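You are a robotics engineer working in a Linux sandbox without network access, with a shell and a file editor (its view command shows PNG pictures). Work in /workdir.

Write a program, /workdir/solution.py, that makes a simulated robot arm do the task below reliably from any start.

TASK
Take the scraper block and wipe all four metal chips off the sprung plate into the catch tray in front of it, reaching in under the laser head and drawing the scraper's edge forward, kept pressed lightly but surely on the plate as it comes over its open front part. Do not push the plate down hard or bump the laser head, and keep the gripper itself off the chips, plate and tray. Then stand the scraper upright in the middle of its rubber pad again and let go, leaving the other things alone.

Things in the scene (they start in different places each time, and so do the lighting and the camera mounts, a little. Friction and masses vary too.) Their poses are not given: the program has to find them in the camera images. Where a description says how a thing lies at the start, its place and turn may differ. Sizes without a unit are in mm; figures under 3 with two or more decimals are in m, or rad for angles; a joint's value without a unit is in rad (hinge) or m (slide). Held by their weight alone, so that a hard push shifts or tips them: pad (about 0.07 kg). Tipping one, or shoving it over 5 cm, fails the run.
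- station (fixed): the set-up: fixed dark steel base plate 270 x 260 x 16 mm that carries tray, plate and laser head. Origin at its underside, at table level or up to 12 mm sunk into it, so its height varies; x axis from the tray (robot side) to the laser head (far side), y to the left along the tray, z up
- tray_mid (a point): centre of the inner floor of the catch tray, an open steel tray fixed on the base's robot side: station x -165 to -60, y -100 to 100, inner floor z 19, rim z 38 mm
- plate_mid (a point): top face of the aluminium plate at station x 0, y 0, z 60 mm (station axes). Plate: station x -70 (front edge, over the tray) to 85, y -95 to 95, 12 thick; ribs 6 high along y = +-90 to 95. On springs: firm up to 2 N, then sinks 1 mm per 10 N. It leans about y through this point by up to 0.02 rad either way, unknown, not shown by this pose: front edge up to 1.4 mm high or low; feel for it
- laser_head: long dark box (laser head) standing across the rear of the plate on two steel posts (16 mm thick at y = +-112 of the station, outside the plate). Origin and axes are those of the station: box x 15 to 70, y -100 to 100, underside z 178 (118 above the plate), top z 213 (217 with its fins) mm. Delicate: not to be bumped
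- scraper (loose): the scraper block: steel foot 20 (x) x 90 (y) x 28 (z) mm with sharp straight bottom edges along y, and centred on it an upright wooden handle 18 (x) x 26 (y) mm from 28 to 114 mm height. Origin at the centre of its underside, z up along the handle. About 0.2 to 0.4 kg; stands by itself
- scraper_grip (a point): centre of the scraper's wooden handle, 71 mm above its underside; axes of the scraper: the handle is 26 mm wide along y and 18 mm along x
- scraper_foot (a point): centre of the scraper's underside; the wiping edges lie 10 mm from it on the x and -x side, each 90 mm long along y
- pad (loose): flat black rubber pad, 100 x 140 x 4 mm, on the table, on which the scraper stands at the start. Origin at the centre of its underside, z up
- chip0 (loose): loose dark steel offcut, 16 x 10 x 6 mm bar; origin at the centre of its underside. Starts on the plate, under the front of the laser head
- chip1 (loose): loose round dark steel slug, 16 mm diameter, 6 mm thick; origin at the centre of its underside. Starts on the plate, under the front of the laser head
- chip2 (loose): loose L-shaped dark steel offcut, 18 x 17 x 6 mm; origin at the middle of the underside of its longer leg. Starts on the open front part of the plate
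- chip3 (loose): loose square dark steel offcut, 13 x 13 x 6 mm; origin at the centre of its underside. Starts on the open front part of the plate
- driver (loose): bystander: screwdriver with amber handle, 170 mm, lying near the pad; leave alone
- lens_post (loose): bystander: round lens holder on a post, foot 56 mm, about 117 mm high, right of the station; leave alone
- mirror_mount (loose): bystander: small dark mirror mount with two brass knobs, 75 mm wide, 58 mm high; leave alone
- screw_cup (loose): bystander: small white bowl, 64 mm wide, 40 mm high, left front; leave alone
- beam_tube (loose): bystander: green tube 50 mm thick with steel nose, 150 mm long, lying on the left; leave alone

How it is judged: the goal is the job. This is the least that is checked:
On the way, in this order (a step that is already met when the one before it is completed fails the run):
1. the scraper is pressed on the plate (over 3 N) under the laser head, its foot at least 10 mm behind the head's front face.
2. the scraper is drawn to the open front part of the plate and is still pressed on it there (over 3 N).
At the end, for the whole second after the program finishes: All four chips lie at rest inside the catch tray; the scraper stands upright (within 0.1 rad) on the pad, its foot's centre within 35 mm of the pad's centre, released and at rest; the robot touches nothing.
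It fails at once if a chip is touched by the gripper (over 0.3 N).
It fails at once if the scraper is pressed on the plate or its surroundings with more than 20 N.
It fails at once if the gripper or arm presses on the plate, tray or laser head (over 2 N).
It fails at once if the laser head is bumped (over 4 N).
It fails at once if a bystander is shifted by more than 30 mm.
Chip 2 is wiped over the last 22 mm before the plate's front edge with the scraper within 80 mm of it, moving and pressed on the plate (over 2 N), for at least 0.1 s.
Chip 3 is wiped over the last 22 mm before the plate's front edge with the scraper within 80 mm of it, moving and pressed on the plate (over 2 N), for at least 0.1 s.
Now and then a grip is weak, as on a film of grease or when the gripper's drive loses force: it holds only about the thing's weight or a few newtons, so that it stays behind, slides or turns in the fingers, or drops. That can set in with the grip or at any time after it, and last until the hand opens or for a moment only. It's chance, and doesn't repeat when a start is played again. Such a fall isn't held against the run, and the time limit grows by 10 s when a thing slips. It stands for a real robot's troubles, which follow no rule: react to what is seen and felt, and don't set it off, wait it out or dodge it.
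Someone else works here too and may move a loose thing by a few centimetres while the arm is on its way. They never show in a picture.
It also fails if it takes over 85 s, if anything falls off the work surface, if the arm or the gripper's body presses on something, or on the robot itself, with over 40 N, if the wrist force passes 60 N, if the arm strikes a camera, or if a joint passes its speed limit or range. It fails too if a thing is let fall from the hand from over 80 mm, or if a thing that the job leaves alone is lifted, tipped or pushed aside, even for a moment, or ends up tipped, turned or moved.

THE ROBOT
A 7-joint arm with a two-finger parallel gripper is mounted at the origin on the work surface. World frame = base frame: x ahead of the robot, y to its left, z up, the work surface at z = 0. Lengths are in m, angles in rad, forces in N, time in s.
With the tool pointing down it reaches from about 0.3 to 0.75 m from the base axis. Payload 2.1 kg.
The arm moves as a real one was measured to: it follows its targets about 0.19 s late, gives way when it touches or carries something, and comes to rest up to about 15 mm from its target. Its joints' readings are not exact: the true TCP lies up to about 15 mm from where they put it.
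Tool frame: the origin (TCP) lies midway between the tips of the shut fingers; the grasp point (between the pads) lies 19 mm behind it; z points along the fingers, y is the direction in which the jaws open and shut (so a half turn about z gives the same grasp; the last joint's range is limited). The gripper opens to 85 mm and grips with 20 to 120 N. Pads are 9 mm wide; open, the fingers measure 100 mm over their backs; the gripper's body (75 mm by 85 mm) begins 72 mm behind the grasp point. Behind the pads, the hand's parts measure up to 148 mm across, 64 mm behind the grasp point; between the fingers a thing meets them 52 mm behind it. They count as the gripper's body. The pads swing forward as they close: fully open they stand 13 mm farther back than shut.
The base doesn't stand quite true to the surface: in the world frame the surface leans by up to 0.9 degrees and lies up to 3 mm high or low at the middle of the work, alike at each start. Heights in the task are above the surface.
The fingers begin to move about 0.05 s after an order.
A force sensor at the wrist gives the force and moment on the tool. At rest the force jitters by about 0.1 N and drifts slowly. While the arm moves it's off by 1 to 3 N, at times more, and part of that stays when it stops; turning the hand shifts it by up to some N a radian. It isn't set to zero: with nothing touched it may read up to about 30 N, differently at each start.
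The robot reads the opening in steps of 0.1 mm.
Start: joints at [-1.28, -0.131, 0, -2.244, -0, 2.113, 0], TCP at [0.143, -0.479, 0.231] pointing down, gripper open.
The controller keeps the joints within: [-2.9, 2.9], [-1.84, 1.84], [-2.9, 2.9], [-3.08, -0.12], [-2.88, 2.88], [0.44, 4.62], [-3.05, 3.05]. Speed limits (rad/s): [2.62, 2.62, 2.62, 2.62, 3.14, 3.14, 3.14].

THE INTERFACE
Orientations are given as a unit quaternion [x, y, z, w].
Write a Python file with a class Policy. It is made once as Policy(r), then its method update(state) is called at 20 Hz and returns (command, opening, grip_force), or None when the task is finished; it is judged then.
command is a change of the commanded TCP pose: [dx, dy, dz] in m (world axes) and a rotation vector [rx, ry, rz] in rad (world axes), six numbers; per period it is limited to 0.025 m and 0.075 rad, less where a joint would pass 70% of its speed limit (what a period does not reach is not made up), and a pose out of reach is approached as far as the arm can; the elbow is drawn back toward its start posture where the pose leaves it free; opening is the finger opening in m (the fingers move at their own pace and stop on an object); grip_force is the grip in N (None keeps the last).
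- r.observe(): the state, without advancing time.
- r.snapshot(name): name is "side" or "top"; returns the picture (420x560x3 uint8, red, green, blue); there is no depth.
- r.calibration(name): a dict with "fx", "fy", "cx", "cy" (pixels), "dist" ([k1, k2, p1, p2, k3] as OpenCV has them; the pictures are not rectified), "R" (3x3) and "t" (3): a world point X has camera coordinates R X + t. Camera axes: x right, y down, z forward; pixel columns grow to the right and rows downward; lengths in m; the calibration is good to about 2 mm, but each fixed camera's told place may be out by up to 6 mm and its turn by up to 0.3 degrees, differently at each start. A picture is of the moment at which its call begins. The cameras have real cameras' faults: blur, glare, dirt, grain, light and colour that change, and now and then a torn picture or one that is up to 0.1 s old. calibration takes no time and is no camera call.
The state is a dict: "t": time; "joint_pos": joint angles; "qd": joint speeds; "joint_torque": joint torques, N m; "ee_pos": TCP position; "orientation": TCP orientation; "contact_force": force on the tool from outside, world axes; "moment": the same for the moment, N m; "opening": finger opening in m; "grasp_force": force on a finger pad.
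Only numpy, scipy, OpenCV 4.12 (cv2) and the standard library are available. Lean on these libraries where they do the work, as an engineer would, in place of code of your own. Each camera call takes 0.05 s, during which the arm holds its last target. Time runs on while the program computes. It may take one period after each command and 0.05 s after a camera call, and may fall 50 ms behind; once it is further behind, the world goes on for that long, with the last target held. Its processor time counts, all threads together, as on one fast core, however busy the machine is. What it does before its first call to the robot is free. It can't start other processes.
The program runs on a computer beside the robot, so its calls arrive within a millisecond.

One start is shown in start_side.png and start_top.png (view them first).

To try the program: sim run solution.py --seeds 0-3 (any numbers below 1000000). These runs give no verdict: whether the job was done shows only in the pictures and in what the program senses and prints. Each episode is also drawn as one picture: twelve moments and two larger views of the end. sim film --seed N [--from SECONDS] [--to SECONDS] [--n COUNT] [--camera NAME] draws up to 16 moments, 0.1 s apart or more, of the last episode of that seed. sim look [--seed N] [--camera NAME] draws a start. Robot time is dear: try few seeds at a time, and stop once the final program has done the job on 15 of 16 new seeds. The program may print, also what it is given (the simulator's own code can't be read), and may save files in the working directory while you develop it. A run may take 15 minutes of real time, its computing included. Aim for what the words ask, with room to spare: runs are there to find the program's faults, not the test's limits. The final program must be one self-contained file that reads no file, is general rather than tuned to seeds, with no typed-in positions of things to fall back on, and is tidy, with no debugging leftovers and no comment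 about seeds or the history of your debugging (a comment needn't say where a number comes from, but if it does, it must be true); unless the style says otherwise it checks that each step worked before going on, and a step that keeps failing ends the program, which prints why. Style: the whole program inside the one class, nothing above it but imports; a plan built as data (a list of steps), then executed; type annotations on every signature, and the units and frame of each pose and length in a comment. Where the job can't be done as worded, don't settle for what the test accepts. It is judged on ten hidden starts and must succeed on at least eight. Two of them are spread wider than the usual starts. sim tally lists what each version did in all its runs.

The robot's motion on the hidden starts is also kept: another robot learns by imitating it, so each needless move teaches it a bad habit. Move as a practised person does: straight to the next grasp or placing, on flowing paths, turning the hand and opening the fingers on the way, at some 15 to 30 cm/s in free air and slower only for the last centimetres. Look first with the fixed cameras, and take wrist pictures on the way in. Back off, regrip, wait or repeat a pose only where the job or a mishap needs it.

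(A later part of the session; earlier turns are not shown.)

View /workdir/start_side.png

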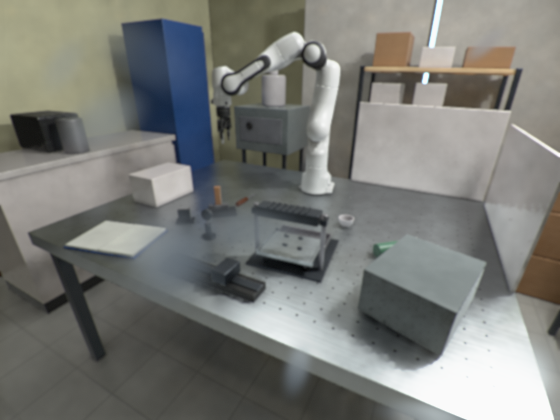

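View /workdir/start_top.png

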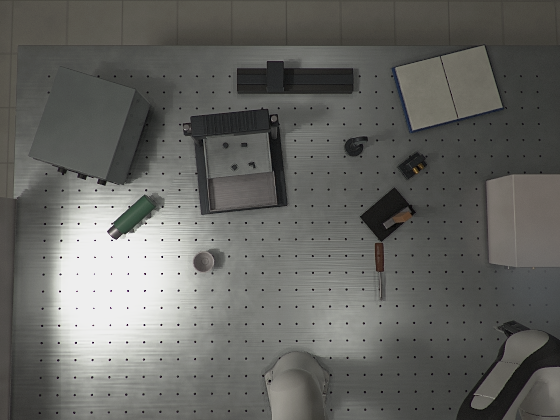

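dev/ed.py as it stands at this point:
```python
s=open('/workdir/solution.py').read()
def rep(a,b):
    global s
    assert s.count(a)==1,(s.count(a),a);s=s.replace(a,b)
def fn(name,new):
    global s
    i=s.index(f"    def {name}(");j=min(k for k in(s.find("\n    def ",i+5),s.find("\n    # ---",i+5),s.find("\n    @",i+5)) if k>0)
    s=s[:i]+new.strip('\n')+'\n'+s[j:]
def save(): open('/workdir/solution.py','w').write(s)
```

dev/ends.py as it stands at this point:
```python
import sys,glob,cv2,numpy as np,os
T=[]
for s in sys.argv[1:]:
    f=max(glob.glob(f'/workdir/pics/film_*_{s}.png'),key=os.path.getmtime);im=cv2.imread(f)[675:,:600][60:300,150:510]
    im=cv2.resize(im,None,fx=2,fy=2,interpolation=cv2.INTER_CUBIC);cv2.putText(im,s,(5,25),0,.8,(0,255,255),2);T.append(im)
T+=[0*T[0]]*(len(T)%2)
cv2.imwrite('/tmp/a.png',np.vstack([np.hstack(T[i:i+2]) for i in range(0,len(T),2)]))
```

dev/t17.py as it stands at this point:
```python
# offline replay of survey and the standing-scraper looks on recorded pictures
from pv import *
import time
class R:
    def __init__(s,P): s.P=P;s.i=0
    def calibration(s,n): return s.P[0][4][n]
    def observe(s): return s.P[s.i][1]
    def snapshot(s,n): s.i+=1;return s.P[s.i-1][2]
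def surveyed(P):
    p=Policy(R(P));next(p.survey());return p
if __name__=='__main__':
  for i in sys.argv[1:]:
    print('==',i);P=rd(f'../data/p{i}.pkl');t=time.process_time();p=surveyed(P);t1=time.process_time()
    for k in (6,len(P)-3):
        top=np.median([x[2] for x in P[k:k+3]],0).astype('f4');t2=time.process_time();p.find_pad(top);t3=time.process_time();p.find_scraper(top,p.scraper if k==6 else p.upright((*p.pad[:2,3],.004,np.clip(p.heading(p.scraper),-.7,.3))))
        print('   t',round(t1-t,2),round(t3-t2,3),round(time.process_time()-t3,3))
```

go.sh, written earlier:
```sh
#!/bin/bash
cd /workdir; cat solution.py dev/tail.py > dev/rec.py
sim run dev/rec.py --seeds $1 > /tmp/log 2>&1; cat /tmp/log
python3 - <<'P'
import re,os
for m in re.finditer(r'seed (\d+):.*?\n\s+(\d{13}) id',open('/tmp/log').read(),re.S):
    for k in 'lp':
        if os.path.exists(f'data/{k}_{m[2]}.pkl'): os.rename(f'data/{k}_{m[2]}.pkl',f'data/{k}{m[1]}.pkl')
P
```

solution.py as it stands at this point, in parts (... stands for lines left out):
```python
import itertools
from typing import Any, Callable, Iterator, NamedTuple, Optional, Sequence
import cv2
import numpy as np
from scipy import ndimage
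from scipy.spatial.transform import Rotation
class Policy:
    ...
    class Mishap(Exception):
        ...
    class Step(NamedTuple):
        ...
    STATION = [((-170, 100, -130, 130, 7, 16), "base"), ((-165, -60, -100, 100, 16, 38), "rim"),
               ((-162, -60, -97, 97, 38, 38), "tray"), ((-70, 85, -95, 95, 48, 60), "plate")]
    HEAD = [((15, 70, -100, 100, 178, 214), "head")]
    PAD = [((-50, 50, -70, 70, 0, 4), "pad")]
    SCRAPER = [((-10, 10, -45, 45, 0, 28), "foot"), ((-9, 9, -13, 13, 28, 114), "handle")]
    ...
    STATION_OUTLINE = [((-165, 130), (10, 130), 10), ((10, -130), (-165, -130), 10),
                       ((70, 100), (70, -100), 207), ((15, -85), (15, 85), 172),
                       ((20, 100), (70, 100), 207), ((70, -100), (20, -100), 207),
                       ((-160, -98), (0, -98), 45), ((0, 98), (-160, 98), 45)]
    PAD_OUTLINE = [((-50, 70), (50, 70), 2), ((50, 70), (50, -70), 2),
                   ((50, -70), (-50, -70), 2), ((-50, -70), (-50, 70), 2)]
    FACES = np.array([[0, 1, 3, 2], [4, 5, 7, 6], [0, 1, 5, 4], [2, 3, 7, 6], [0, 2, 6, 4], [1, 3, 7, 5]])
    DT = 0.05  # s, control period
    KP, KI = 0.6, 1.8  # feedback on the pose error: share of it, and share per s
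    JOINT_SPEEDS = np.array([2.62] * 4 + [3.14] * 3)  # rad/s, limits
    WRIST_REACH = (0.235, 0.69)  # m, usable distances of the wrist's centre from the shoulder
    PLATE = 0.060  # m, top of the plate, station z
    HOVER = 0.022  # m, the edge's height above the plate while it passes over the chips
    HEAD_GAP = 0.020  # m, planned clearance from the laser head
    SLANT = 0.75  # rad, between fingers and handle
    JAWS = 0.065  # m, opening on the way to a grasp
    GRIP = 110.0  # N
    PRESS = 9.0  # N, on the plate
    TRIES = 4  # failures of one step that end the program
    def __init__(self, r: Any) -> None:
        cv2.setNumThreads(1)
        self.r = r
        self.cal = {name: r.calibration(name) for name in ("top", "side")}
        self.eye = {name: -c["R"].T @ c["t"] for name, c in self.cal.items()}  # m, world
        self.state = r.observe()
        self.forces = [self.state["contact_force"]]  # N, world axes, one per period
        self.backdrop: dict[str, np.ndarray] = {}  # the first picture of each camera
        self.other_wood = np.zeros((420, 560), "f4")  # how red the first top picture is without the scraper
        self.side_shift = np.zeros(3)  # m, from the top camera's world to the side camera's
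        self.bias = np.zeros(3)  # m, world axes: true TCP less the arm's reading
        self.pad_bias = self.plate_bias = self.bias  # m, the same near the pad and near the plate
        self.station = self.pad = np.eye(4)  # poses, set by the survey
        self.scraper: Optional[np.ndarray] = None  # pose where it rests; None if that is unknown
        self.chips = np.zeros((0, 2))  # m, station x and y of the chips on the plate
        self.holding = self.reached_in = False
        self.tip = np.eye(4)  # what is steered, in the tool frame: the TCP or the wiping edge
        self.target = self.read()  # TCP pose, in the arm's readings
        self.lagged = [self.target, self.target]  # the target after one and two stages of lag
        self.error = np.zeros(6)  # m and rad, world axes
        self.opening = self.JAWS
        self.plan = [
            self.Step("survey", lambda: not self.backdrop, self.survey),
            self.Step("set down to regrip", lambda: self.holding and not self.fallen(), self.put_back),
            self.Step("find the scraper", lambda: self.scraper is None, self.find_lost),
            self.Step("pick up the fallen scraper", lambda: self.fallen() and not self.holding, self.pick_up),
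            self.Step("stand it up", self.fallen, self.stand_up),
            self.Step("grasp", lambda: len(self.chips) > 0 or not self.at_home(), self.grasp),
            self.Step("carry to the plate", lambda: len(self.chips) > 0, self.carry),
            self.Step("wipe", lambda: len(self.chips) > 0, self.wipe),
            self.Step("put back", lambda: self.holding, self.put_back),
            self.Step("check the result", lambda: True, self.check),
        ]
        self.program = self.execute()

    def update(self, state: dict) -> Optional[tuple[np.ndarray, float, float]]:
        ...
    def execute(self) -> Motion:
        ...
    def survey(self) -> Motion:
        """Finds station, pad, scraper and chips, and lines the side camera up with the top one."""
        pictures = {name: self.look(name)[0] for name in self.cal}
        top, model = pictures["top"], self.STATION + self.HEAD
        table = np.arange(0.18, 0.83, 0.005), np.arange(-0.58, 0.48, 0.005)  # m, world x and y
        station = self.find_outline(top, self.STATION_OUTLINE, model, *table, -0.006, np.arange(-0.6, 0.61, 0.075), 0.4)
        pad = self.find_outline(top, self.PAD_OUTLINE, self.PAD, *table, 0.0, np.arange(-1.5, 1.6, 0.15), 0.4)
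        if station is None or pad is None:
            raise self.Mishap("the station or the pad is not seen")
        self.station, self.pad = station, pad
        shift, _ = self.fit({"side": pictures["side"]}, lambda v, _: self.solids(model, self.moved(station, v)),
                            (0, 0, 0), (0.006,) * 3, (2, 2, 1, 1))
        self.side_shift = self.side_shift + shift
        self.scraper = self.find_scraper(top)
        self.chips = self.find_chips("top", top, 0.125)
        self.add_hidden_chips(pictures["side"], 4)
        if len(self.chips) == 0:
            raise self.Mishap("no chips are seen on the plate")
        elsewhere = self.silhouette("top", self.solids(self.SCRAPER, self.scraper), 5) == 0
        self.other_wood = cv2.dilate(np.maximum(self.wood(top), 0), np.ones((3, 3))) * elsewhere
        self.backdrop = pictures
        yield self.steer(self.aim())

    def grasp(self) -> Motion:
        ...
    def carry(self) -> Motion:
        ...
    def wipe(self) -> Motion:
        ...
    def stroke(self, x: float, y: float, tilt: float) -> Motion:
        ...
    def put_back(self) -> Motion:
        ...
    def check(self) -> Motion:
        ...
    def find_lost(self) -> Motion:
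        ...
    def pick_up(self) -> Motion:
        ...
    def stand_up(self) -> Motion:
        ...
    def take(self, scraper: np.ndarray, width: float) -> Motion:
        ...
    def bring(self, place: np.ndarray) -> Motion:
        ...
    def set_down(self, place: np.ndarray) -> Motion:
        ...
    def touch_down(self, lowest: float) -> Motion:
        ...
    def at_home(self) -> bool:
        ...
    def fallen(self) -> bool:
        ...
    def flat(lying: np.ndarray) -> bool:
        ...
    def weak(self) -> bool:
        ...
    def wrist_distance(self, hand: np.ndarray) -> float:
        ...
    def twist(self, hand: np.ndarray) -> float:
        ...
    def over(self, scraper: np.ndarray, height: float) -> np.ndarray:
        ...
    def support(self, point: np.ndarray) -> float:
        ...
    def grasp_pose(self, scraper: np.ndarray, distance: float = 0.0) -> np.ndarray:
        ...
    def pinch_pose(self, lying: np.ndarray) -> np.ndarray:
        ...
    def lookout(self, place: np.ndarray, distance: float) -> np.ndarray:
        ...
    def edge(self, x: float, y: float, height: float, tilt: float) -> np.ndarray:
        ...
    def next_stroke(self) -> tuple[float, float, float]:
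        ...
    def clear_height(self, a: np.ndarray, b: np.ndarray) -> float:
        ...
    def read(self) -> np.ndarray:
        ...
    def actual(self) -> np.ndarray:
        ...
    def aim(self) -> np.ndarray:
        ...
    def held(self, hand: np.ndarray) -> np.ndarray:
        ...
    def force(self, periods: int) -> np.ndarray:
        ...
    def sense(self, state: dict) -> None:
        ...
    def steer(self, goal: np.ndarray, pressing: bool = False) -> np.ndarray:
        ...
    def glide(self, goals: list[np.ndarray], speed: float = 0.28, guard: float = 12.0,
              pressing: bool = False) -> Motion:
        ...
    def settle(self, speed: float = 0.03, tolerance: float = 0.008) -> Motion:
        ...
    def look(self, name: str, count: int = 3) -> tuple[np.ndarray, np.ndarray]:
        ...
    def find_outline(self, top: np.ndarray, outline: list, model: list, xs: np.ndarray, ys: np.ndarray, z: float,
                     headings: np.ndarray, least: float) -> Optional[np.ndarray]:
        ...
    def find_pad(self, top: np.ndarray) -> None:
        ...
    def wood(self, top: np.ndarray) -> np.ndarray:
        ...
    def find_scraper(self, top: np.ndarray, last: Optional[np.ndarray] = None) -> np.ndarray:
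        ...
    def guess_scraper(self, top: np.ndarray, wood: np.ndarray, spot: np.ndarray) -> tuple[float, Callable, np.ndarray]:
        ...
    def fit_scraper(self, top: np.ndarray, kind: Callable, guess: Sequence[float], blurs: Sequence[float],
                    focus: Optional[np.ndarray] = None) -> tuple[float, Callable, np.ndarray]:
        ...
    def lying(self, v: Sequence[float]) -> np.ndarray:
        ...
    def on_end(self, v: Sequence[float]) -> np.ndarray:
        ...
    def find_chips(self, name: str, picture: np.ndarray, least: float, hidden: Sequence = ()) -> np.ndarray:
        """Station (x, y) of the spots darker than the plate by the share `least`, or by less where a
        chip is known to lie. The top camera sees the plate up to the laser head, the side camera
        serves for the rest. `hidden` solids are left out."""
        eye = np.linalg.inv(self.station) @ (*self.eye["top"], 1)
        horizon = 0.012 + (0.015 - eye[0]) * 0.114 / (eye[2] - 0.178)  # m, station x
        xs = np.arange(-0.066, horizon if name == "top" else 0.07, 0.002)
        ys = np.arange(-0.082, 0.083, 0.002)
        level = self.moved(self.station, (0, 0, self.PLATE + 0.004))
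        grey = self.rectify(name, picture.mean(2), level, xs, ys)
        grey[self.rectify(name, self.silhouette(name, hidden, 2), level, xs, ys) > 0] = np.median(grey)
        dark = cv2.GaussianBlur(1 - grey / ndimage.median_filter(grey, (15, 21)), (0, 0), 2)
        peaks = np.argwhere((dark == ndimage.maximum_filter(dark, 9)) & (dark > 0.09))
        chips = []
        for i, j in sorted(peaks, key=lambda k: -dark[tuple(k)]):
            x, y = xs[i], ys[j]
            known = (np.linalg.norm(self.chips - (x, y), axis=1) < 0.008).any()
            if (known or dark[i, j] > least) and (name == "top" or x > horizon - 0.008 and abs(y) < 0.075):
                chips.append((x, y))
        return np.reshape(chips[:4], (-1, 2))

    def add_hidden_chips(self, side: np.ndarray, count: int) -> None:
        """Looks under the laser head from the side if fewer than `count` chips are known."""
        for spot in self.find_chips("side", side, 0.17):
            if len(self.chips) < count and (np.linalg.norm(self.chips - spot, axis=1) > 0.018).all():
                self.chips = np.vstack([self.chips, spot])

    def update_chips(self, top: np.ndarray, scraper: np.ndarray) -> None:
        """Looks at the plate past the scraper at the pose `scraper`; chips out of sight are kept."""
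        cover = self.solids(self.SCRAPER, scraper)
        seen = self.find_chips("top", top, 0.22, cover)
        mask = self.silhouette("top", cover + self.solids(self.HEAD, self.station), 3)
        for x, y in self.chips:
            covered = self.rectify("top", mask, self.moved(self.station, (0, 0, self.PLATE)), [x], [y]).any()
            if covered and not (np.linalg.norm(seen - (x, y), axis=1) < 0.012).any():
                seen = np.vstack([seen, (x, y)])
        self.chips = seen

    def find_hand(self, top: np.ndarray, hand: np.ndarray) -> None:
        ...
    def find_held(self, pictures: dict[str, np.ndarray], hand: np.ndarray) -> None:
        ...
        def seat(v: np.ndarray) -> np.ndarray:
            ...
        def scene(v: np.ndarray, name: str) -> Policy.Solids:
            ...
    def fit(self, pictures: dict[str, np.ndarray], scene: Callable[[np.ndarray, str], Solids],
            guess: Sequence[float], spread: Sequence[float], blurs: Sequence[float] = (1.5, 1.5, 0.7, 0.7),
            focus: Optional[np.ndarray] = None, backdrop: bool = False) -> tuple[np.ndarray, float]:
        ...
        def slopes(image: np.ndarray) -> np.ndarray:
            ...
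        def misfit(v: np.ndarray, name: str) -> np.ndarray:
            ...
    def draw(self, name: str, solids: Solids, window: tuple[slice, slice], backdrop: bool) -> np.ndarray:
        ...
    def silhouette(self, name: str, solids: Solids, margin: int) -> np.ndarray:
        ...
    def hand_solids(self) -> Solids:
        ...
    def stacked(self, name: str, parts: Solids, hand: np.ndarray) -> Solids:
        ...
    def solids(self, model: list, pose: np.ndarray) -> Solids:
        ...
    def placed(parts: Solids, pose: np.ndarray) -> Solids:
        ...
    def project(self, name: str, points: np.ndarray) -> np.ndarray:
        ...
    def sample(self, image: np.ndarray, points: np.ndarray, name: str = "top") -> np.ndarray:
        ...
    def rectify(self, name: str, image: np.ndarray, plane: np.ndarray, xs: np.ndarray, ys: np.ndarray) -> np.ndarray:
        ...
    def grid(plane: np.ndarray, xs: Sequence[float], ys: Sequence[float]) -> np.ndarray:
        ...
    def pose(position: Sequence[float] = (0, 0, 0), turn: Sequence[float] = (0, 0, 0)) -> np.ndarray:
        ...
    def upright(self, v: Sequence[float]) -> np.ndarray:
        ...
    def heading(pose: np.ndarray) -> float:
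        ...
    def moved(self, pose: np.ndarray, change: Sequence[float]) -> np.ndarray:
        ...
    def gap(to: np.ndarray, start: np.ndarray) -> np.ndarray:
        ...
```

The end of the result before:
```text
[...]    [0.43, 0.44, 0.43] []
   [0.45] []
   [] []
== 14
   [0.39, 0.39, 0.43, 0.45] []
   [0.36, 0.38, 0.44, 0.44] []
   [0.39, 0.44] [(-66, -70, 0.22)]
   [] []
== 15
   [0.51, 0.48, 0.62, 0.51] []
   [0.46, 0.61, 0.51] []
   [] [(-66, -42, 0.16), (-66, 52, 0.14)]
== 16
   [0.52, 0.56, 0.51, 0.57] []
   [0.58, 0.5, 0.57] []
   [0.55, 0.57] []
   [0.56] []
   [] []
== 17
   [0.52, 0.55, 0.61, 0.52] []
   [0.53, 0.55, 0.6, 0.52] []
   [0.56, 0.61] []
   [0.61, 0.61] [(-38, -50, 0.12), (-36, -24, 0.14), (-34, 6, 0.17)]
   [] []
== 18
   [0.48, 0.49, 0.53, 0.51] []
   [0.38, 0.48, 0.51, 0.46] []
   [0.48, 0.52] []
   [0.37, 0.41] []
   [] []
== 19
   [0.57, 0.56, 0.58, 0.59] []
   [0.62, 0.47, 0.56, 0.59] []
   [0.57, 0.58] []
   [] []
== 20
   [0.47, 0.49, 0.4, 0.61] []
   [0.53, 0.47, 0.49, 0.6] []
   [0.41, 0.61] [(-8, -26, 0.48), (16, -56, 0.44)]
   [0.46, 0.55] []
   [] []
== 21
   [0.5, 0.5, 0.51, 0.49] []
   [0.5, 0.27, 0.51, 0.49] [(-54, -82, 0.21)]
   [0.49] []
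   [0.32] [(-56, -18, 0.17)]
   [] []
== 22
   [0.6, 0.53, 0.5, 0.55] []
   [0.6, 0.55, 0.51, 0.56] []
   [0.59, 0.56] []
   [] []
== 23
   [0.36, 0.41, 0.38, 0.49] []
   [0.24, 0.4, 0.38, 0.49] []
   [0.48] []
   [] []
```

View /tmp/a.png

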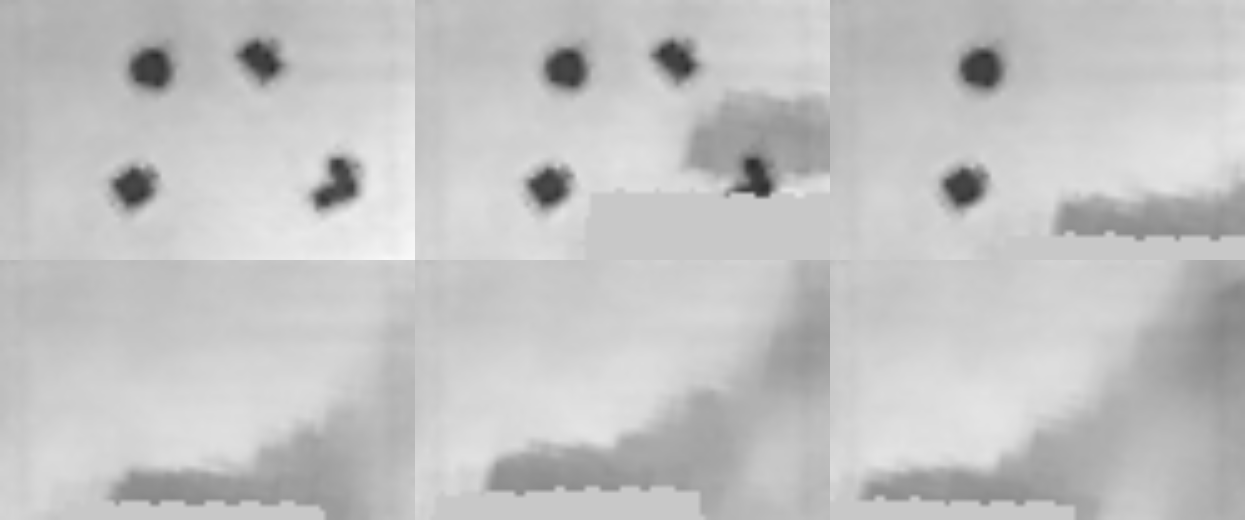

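```bash
cd /workdir/dev; OMP_NUM_THREADS=1 python3 - <<'E'
from ed import *
rep('''        self.chips = self.find_chips("top", top, 0.125)
        self.add_hidden_chips(pictures["side"], 4)
        if len(self.chips) == 0:
            raise self.Mishap("no chips are seen on the plate")
''','''        spots = self.find_chips("top", top, 0.125)
        if len(spots) == 0:
            raise self.Mishap("no chips are seen on the plate")
        self.chips, self.chip_darkness = spots[:, :2], np.median(spots[:, 2])
        self.add_hidden_chips(pictures["side"], 4)
''')
rep('''        self.holding = self.reached_in''','''        self.chip_darkness = 0.0  # the share by which a chip is darker than the plate, seen from the top
        self.holding = self.reached_in''')
rep('''        """Station (x, y) of the spots darker than the plate by the share `least`, or by less where a
        chip is known to lie. The top camera sees the plate up to the laser head, the side camera
        serves for the rest. `hidden` solids are left out."""''','''        """Station x, y (m) and darkness of the spots darker than the plate by the share `least`, or by
        less where a chip is known to lie. The top camera sees the plate up to the laser head, the side
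        camera serves for the rest. `hidden` solids are left out."""''')
rep("chips.append((x, y))","chips.append((x, y, dark[i, j]))")
rep("np.reshape(chips[:4], (-1, 2))","np.reshape(chips[:4], (-1, 3))")
rep('''self.find_chips("side", side, 0.17):''','''self.find_chips("side", side, 0.17)[:, :2]:''')
rep('''        seen = self.find_chips("top", top, 0.22, cover)
''','''        seen = self.find_chips("top", top, 0.68 * self.chip_darkness, cover)[:, :2]  # shadows are paler
''')
save()
E
cd ..; sim run solution.py --seeds 103-107; python3 dev/ends.py 104 105 106 107
```

View /tmp/a.png

```text
seed 103: ran (25.9 s, 0.75 s of it while the program computed)
  peaks (forces smoothed over 0.04 s; joint_speed as a share of its limit): {'wrist_N': 7.51, 'joint_speed': 0.39}
  printed:
    Done: the plate is clear and the scraper stands on its pad.
seed 104: ran (24.14 s, 0.74 s of it while the program computed)
  peaks (forces smoothed over 0.04 s; joint_speed as a share of its limit): {'wrist_N': 7.65, 'joint_speed': 0.39}
  printed:
    Done: the plate is clear and the scraper stands on its pad.
seed 105: ran (23.64 s, 0.79 s of it while the program computed)
  peaks (forces smoothed over 0.04 s; joint_speed as a share of its limit): {'wrist_N': 7.04, 'joint_speed': 0.34}
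  printed:
    Done: the plate is clear and the scraper stands on its pad.
seed 106: ran (23.81 s, 0.76 s of it while the program computed)
  peaks (forces smoothed over 0.04 s; joint_speed as a share of its limit): {'wrist_N': 8.39, 'joint_speed': 0.41}
  printed:
    Done: the plate is clear and the scraper stands on its pad.
seed 107: ran (23.37 s, 0.72 s of it while the program computed)
  peaks (forces smoothed over 0.04 s; joint_speed as a share of its limit): {'wrist_N': 8.85, 'joint_speed': 0.52}
  printed:
    Done: the plate is clear and the scraper stands on its pad.
seed 103 drawn, picture: /workdir/pics/film_85_103.png
seed 104 drawn, picture: /workdir/pics/film_85_104.png
seed 105 drawn, picture: /workdir/pics/film_85_105.png
seed 106 drawn, picture: /workdir/pics/film_85_106.png
seed 107 drawn, picture: /workdir/pics/film_85_107.png
5 run
```

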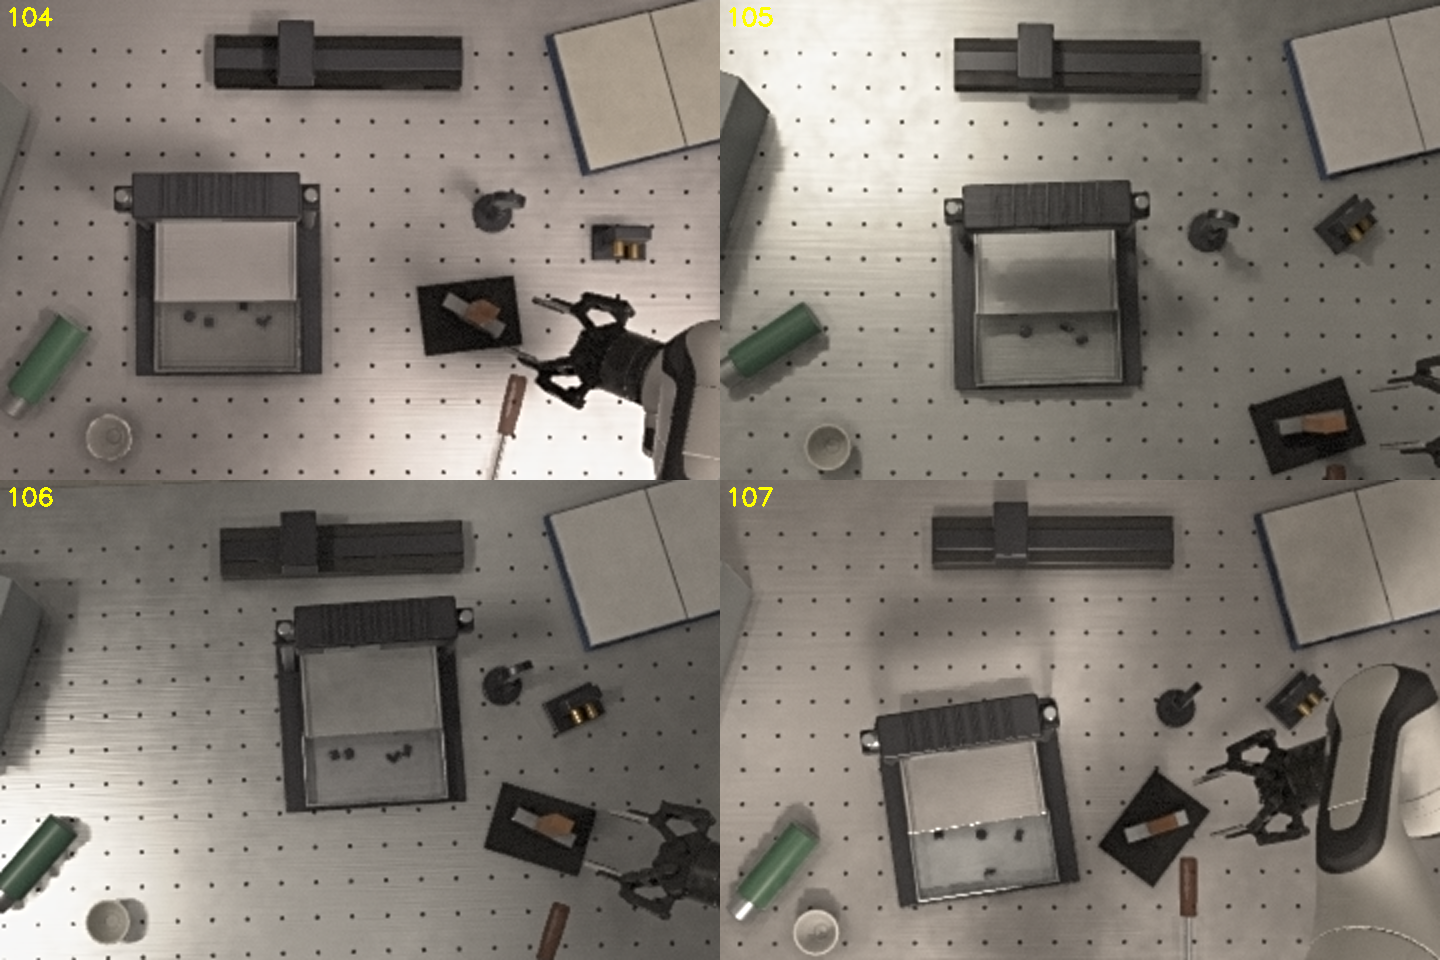

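```bash
cd /workdir; sim film --seed 105 --from 5 --to 21 --n 12 --camera top; python3 - <<'E'
import cv2,numpy as np
im=cv2.imread('/workdir/pics/film_85_105.png')[675:]
a=cv2.resize(im[140:265,255:380],(750,750),interpolation=cv2.INTER_CUBIC);b=cv2.resize(im[170:295,810:935],(750,750),interpolation=cv2.INTER_CUBIC)
cv2.imwrite('/tmp/a.png',cv2.convertScaleAbs(np.hstack([a,b]),alpha=1.4))
E
```

View /tmp/a.png

```text
picture: /workdir/pics/part_8_105.png
```

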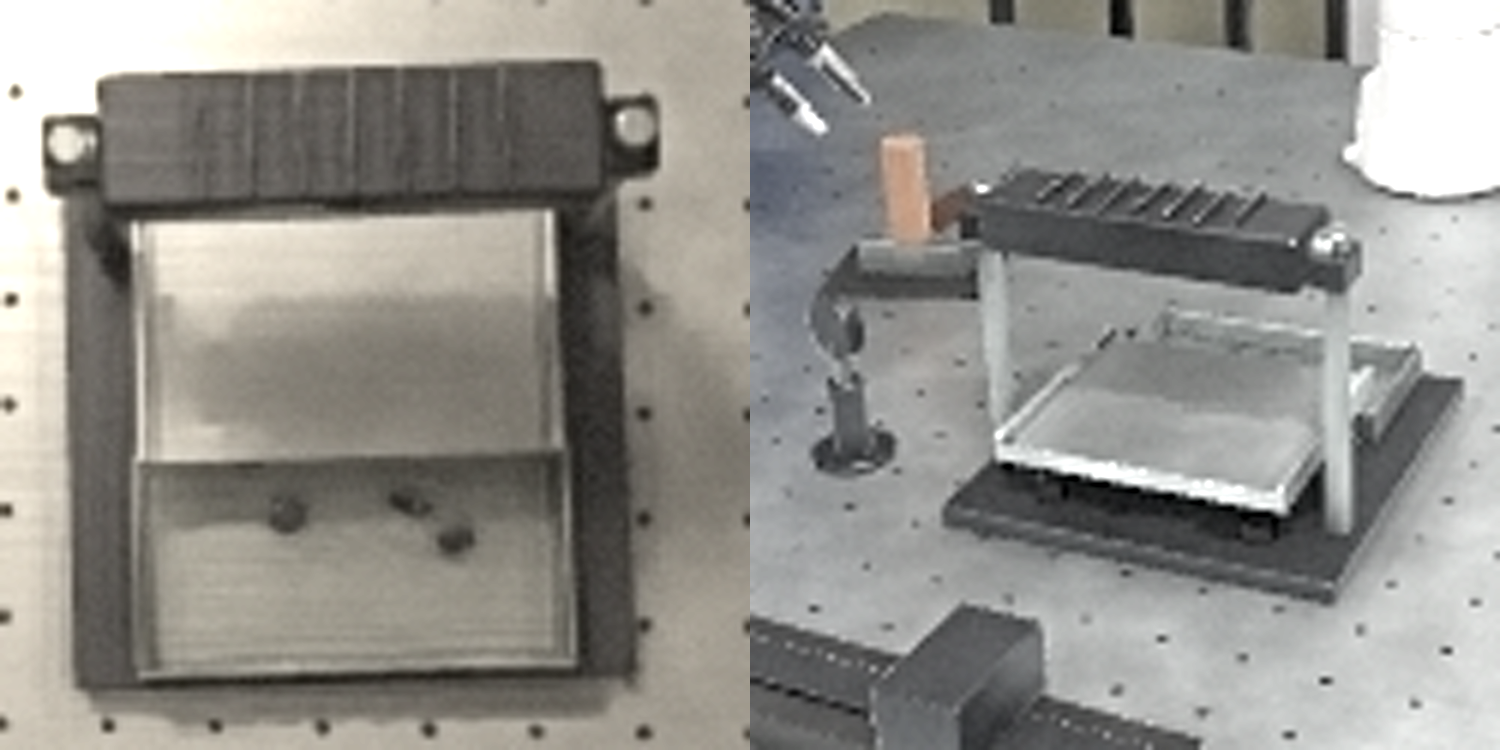

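```bash
cd /workdir; for t in 1 12.2 20 23; do sim film --seed 105 --from $t --to $t --n 1 --camera top; done; python3 - <<'E'
import cv2,glob,os,numpy as np
F=sorted(glob.glob('/workdir/pics/part_*_105.png'),key=os.path.getmtime)[-4:];T=[]
for f in F:
    im=cv2.imread(f);print(im.shape);k=im.shape[0]/450
    T.append(cv2.resize(im[int(165*k):int(260*k),int(270*k):int(365*k)],(600,600),interpolation=cv2.INTER_CUBIC))
cv2.imwrite('/tmp/a.png',cv2.convertScaleAbs(np.vstack([np.hstack(T[:2]),np.hstack(T[2:])]),alpha=1.4))
E
```

View /tmp/a.png

```text
picture: /workdir/pics/part_9_105.png
picture: /workdir/pics/part_10_105.png
picture: /workdir/pics/part_11_105.png
picture: /workdir/pics/part_12_105.png
(450, 1200, 3)
(450, 1200, 3)
(450, 1200, 3)
(450, 1200, 3)
```

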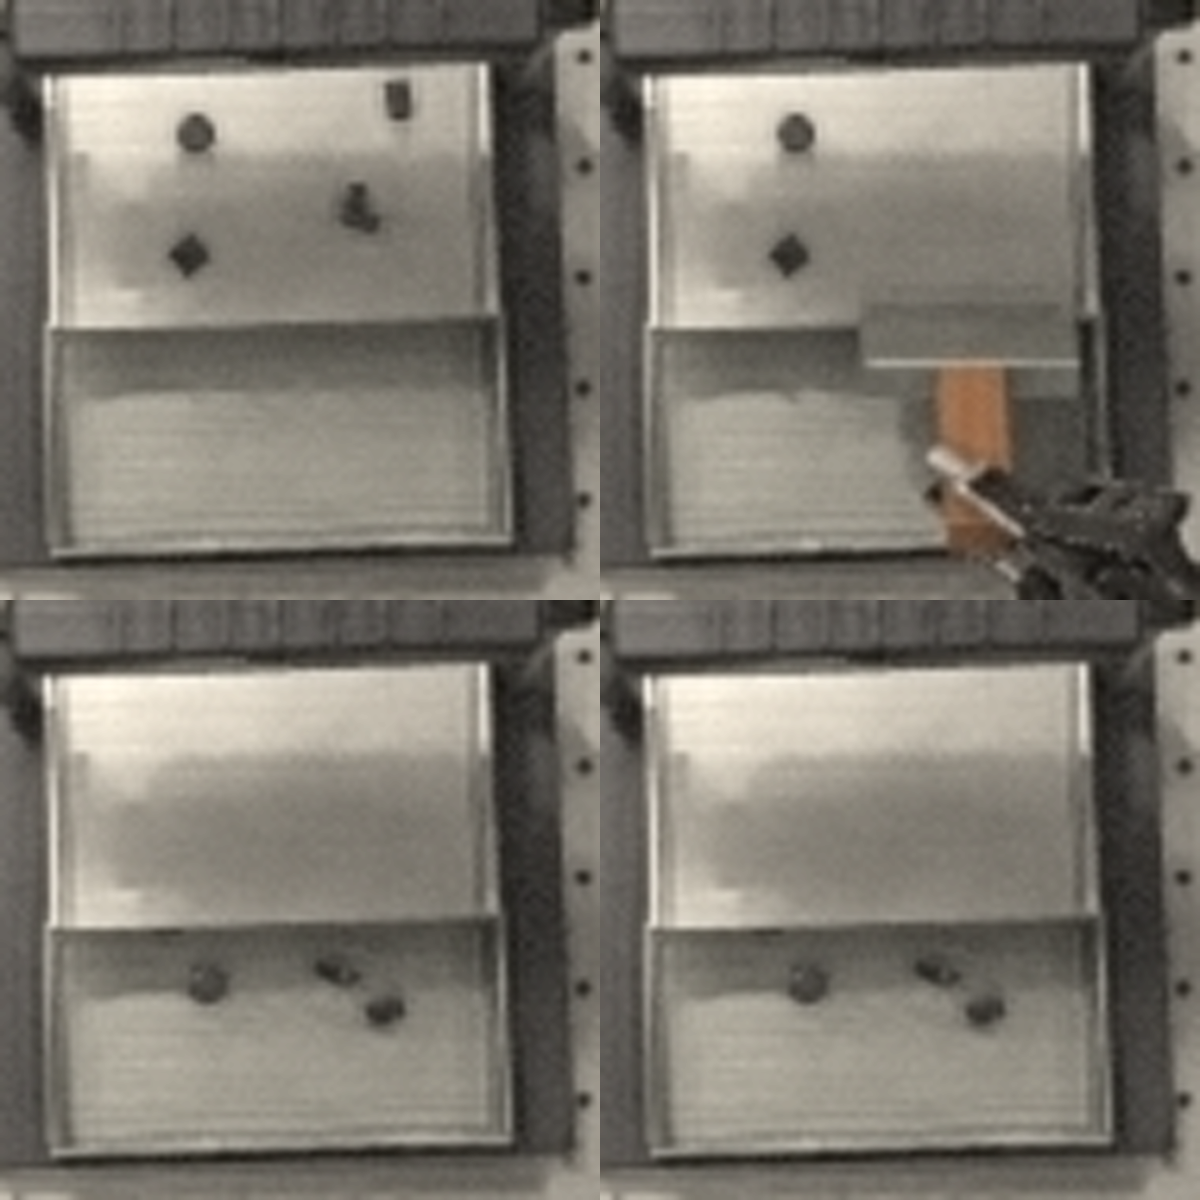

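```bash
cd /workdir; sim run solution.py --seeds 108-113 | grep -v -e drawn -e printed; python3 dev/ends.py 108 109 110 111 112 113
```

View /tmp/a.png

```text
seed 108: ran (24.79 s, 0.79 s of it while the program computed)
  peaks (forces smoothed over 0.04 s; joint_speed as a share of its limit): {'wrist_N': 7.95, 'joint_speed': 0.22}
    Done: the plate is clear and the scraper stands on its pad.
seed 109: ran (24.17 s, 0.77 s of it while the program computed)
  peaks (forces smoothed over 0.04 s; joint_speed as a share of its limit): {'wrist_N': 7.62, 'joint_speed': 0.46}
    Done: the plate is clear and the scraper stands on its pad.
seed 110: ran (46.0 s, 4.1 s of it while the program computed)
  peaks (forces smoothed over 0.04 s; joint_speed as a share of its limit): {'wrist_N': 8.58, 'joint_speed': 0.29}
    24.1 s, check the result: the scraper does not stand in the middle of its pad
    32.5 s, check the result: the scraper does not stand in the middle of its pad
    41.3 s, pick up the fallen scraper: the jaws have no firm hold of the handle
    Done: the plate is clear and the scraper stands on its pad.
seed 111: ran (23.12 s, 0.82 s of it while the program computed)
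  peaks (forces smoothed over 0.04 s; joint_speed as a share of its limit): {'wrist_N': 7.24, 'joint_speed': 0.29}
    Done: the plate is clear and the scraper stands on its pad.
seed 112: ran (23.37 s, 0.88 s of it while the program computed)
  peaks (forces smoothed over 0.04 s; joint_speed as a share of its limit): {'wrist_N': 6.9, 'joint_speed': 0.35}
    Done: the plate is clear and the scraper stands on its pad.
seed 113: ran (23.32 s, 0.72 s of it while the program computed)
  peaks (forces smoothed over 0.04 s; joint_speed as a share of its limit): {'wrist_N': 8.0, 'joint_speed': 0.46}
    Done: the plate is clear and the scraper stands on its pad.
6 run
```

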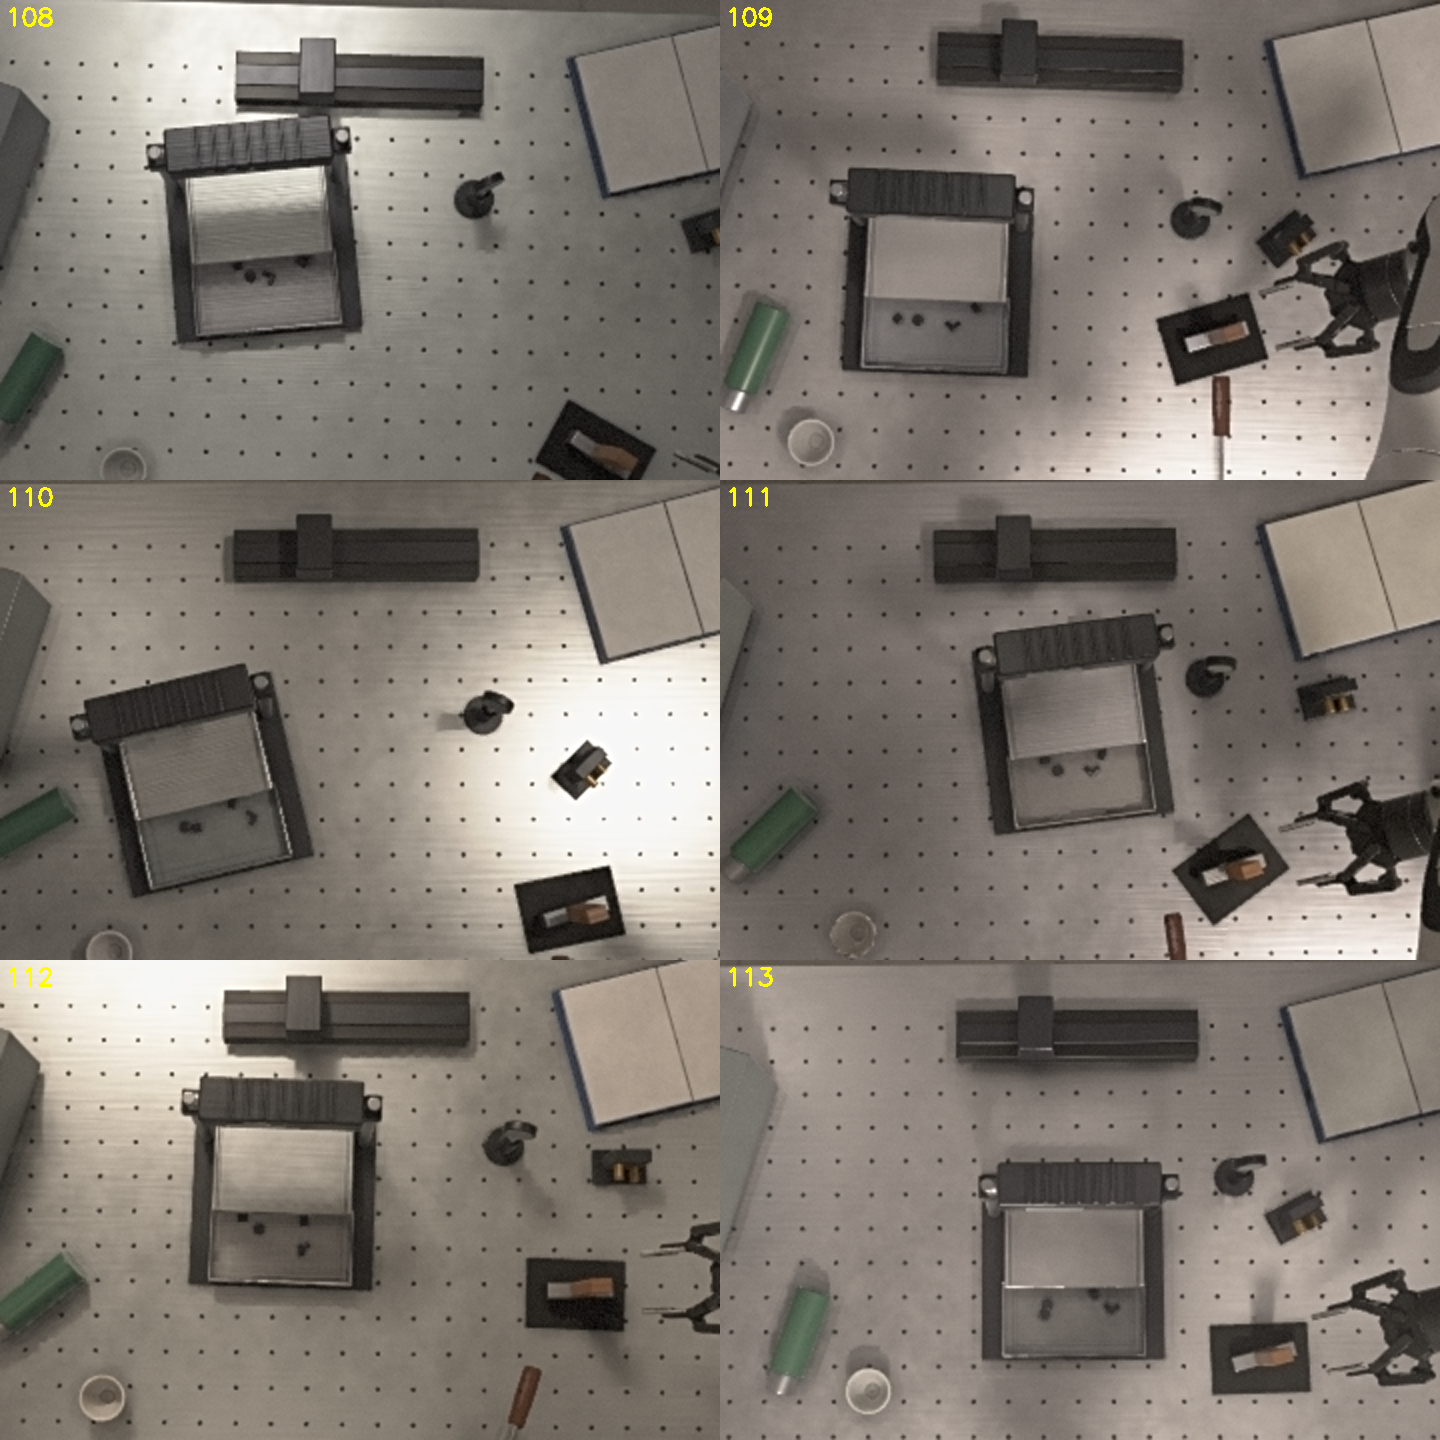

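```bash
cd /workdir; sim tally | tail -3; bash dev/go.sh 110 | grep -v " id"; cd dev; cat > t20.py <<'E'
from t17 import *
s=sys.argv[1];P=rd(f'../data/p{s}.pkl');L=rd(f'../data/l{s}.pkl');p=surveyed(P);T=[];print(p.pad[:3,3],p.scraper[:3,3],p.heading(p.scraper))
i=0
while i+2<len(P):
    n,st,im,sn,cal=P[i]
    if P[i+2][0]!=n or P[i+2][1]['t']-st['t']>.2: i+=1;continue
    if n=='top' and (st['t']<5 or st['t']>20):
        top=np.median([x[2] for x in P[i:i+3]],0).astype('f4');nx=next((l[1] for l in L if l[0]['t']>st['t']+.1),L[-1][1]);pv=[l[1] for l in L if l[0]['t']<st['t']-.001] or [L[0][1]]
        S=nx['scraper'];print(round(st['t'],1),nx['pad'][:2,3].round(3),None if S is None else(S[:3,3].round(3),S[2,:3].round(2),round(p.heading(S),2)),None if pv[-1]['scraper'] is None else pv[-1]['scraper'][:3,3].round(3))
        T.append(overlay(p,n,top.astype('u1'),[] if S is None else p.solids(p.SCRAPER,S)+p.solids(p.PAD,nx['pad']),p.pad[:3,3],45,4))
        w=p.wood(top)-1.3*p.other_wood;T.append(overlay(p,n,cv2.cvtColor(np.clip(128+w*5,0,255).astype('u1'),cv2.COLOR_GRAY2BGR),[],p.pad[:3,3],45,4))
    i+=3
mosaic(T[:12],4,'/tmp/a.png')
E
OMP_NUM_THREADS=1 python3 t20.py 110
```

View /tmp/a.png

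```text
version 19, solution.py: 4 runs, on seeds 100-103; peak wrist force 7 N, highest fall 20 mm, largest shift of a thing to be left alone 0 mm
version 20, dev/rec.py: 1 runs, on seeds 103; peak wrist force 8 N, highest fall 20 mm, largest shift of a thing to be left alone 0 mm
version 21, solution.py as it stands: 11 runs, on seeds 103-113; peak wrist force 9 N, highest fall 26 mm, largest shift of a thing to be left alone 0 mm
seed 110: ran (56.3 s, 5.65 s of it while the program computed)
  peaks (forces smoothed over 0.04 s; joint_speed as a share of its limit): {'wrist_N': 8.58, 'joint_speed': 0.29}
  printed:
    24.1 s, check the result: the scraper does not stand in the middle of its pad
    32.0 s, check the result: the scraper does not stand in the middle of its pad
    42.8 s, check the result: the scraper does not stand in the middle of its pad
    51.5 s, pick up the fallen scraper: the jaws have no firm hold of the handle
    Done: the plate is clear and the scraper stands on its pad.
seed 110 drawn, picture: /workdir/pics/film_92_110.png
1 run
[ 3.62010458e-01 -2.97909853e-01 -2.55053208e-04] [ 0.35018279 -0.28638898  0.00377713] 0.37253408272614125
0.0 [ 0.362 -0.298] (array([ 0.35 , -0.286,  0.004]), array([0., 0., 1.]), np.float64(0.37)) [ 0.35  -0.286  0.004]
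2.4 [ 0.362 -0.298] (array([ 0.35 , -0.286,  0.004]), array([0., 0., 1.]), np.float64(0.36)) [ 0.35  -0.286  0.004]
24.1 [ 0.362 -0.298] (array([ 0.333, -0.477,  0.   ]), array([0., 0., 1.]), np.float64(0.37)) [ 0.362 -0.298  0.004]
26.5 [ 0.362 -0.298] (array([ 0.364, -0.296,  0.004]), array([0., 0., 1.]), np.float64(0.31)) [ 0.333 -0.477  0.   ]
32.0 [ 0.362 -0.298] (array([ 0.276, -0.597, -0.   ]), array([-0.,  0.,  1.]), np.float64(-1.74)) [ 0.362 -0.298  0.004]
34.8 [ 0.362 -0.298] (array([ 0.364, -0.297,  0.004]), array([0., 0., 1.]), np.float64(0.32)) [ 0.276 -0.597 -0.   ]
42.8 [ 0.362 -0.298] None [ 0.362 -0.298  0.004]
54.0 [ 0.362 -0.298] (array([ 0.365, -0.304,  0.004]), array([0., 0., 1.]), np.float64(0.29)) None
54.9 [ 0.362 -0.298] (array([ 0.366, -0.304,  0.004]), array([0., 0., 1.]), np.float64(0.28)) [ 0.365 -0.304  0.004]
```

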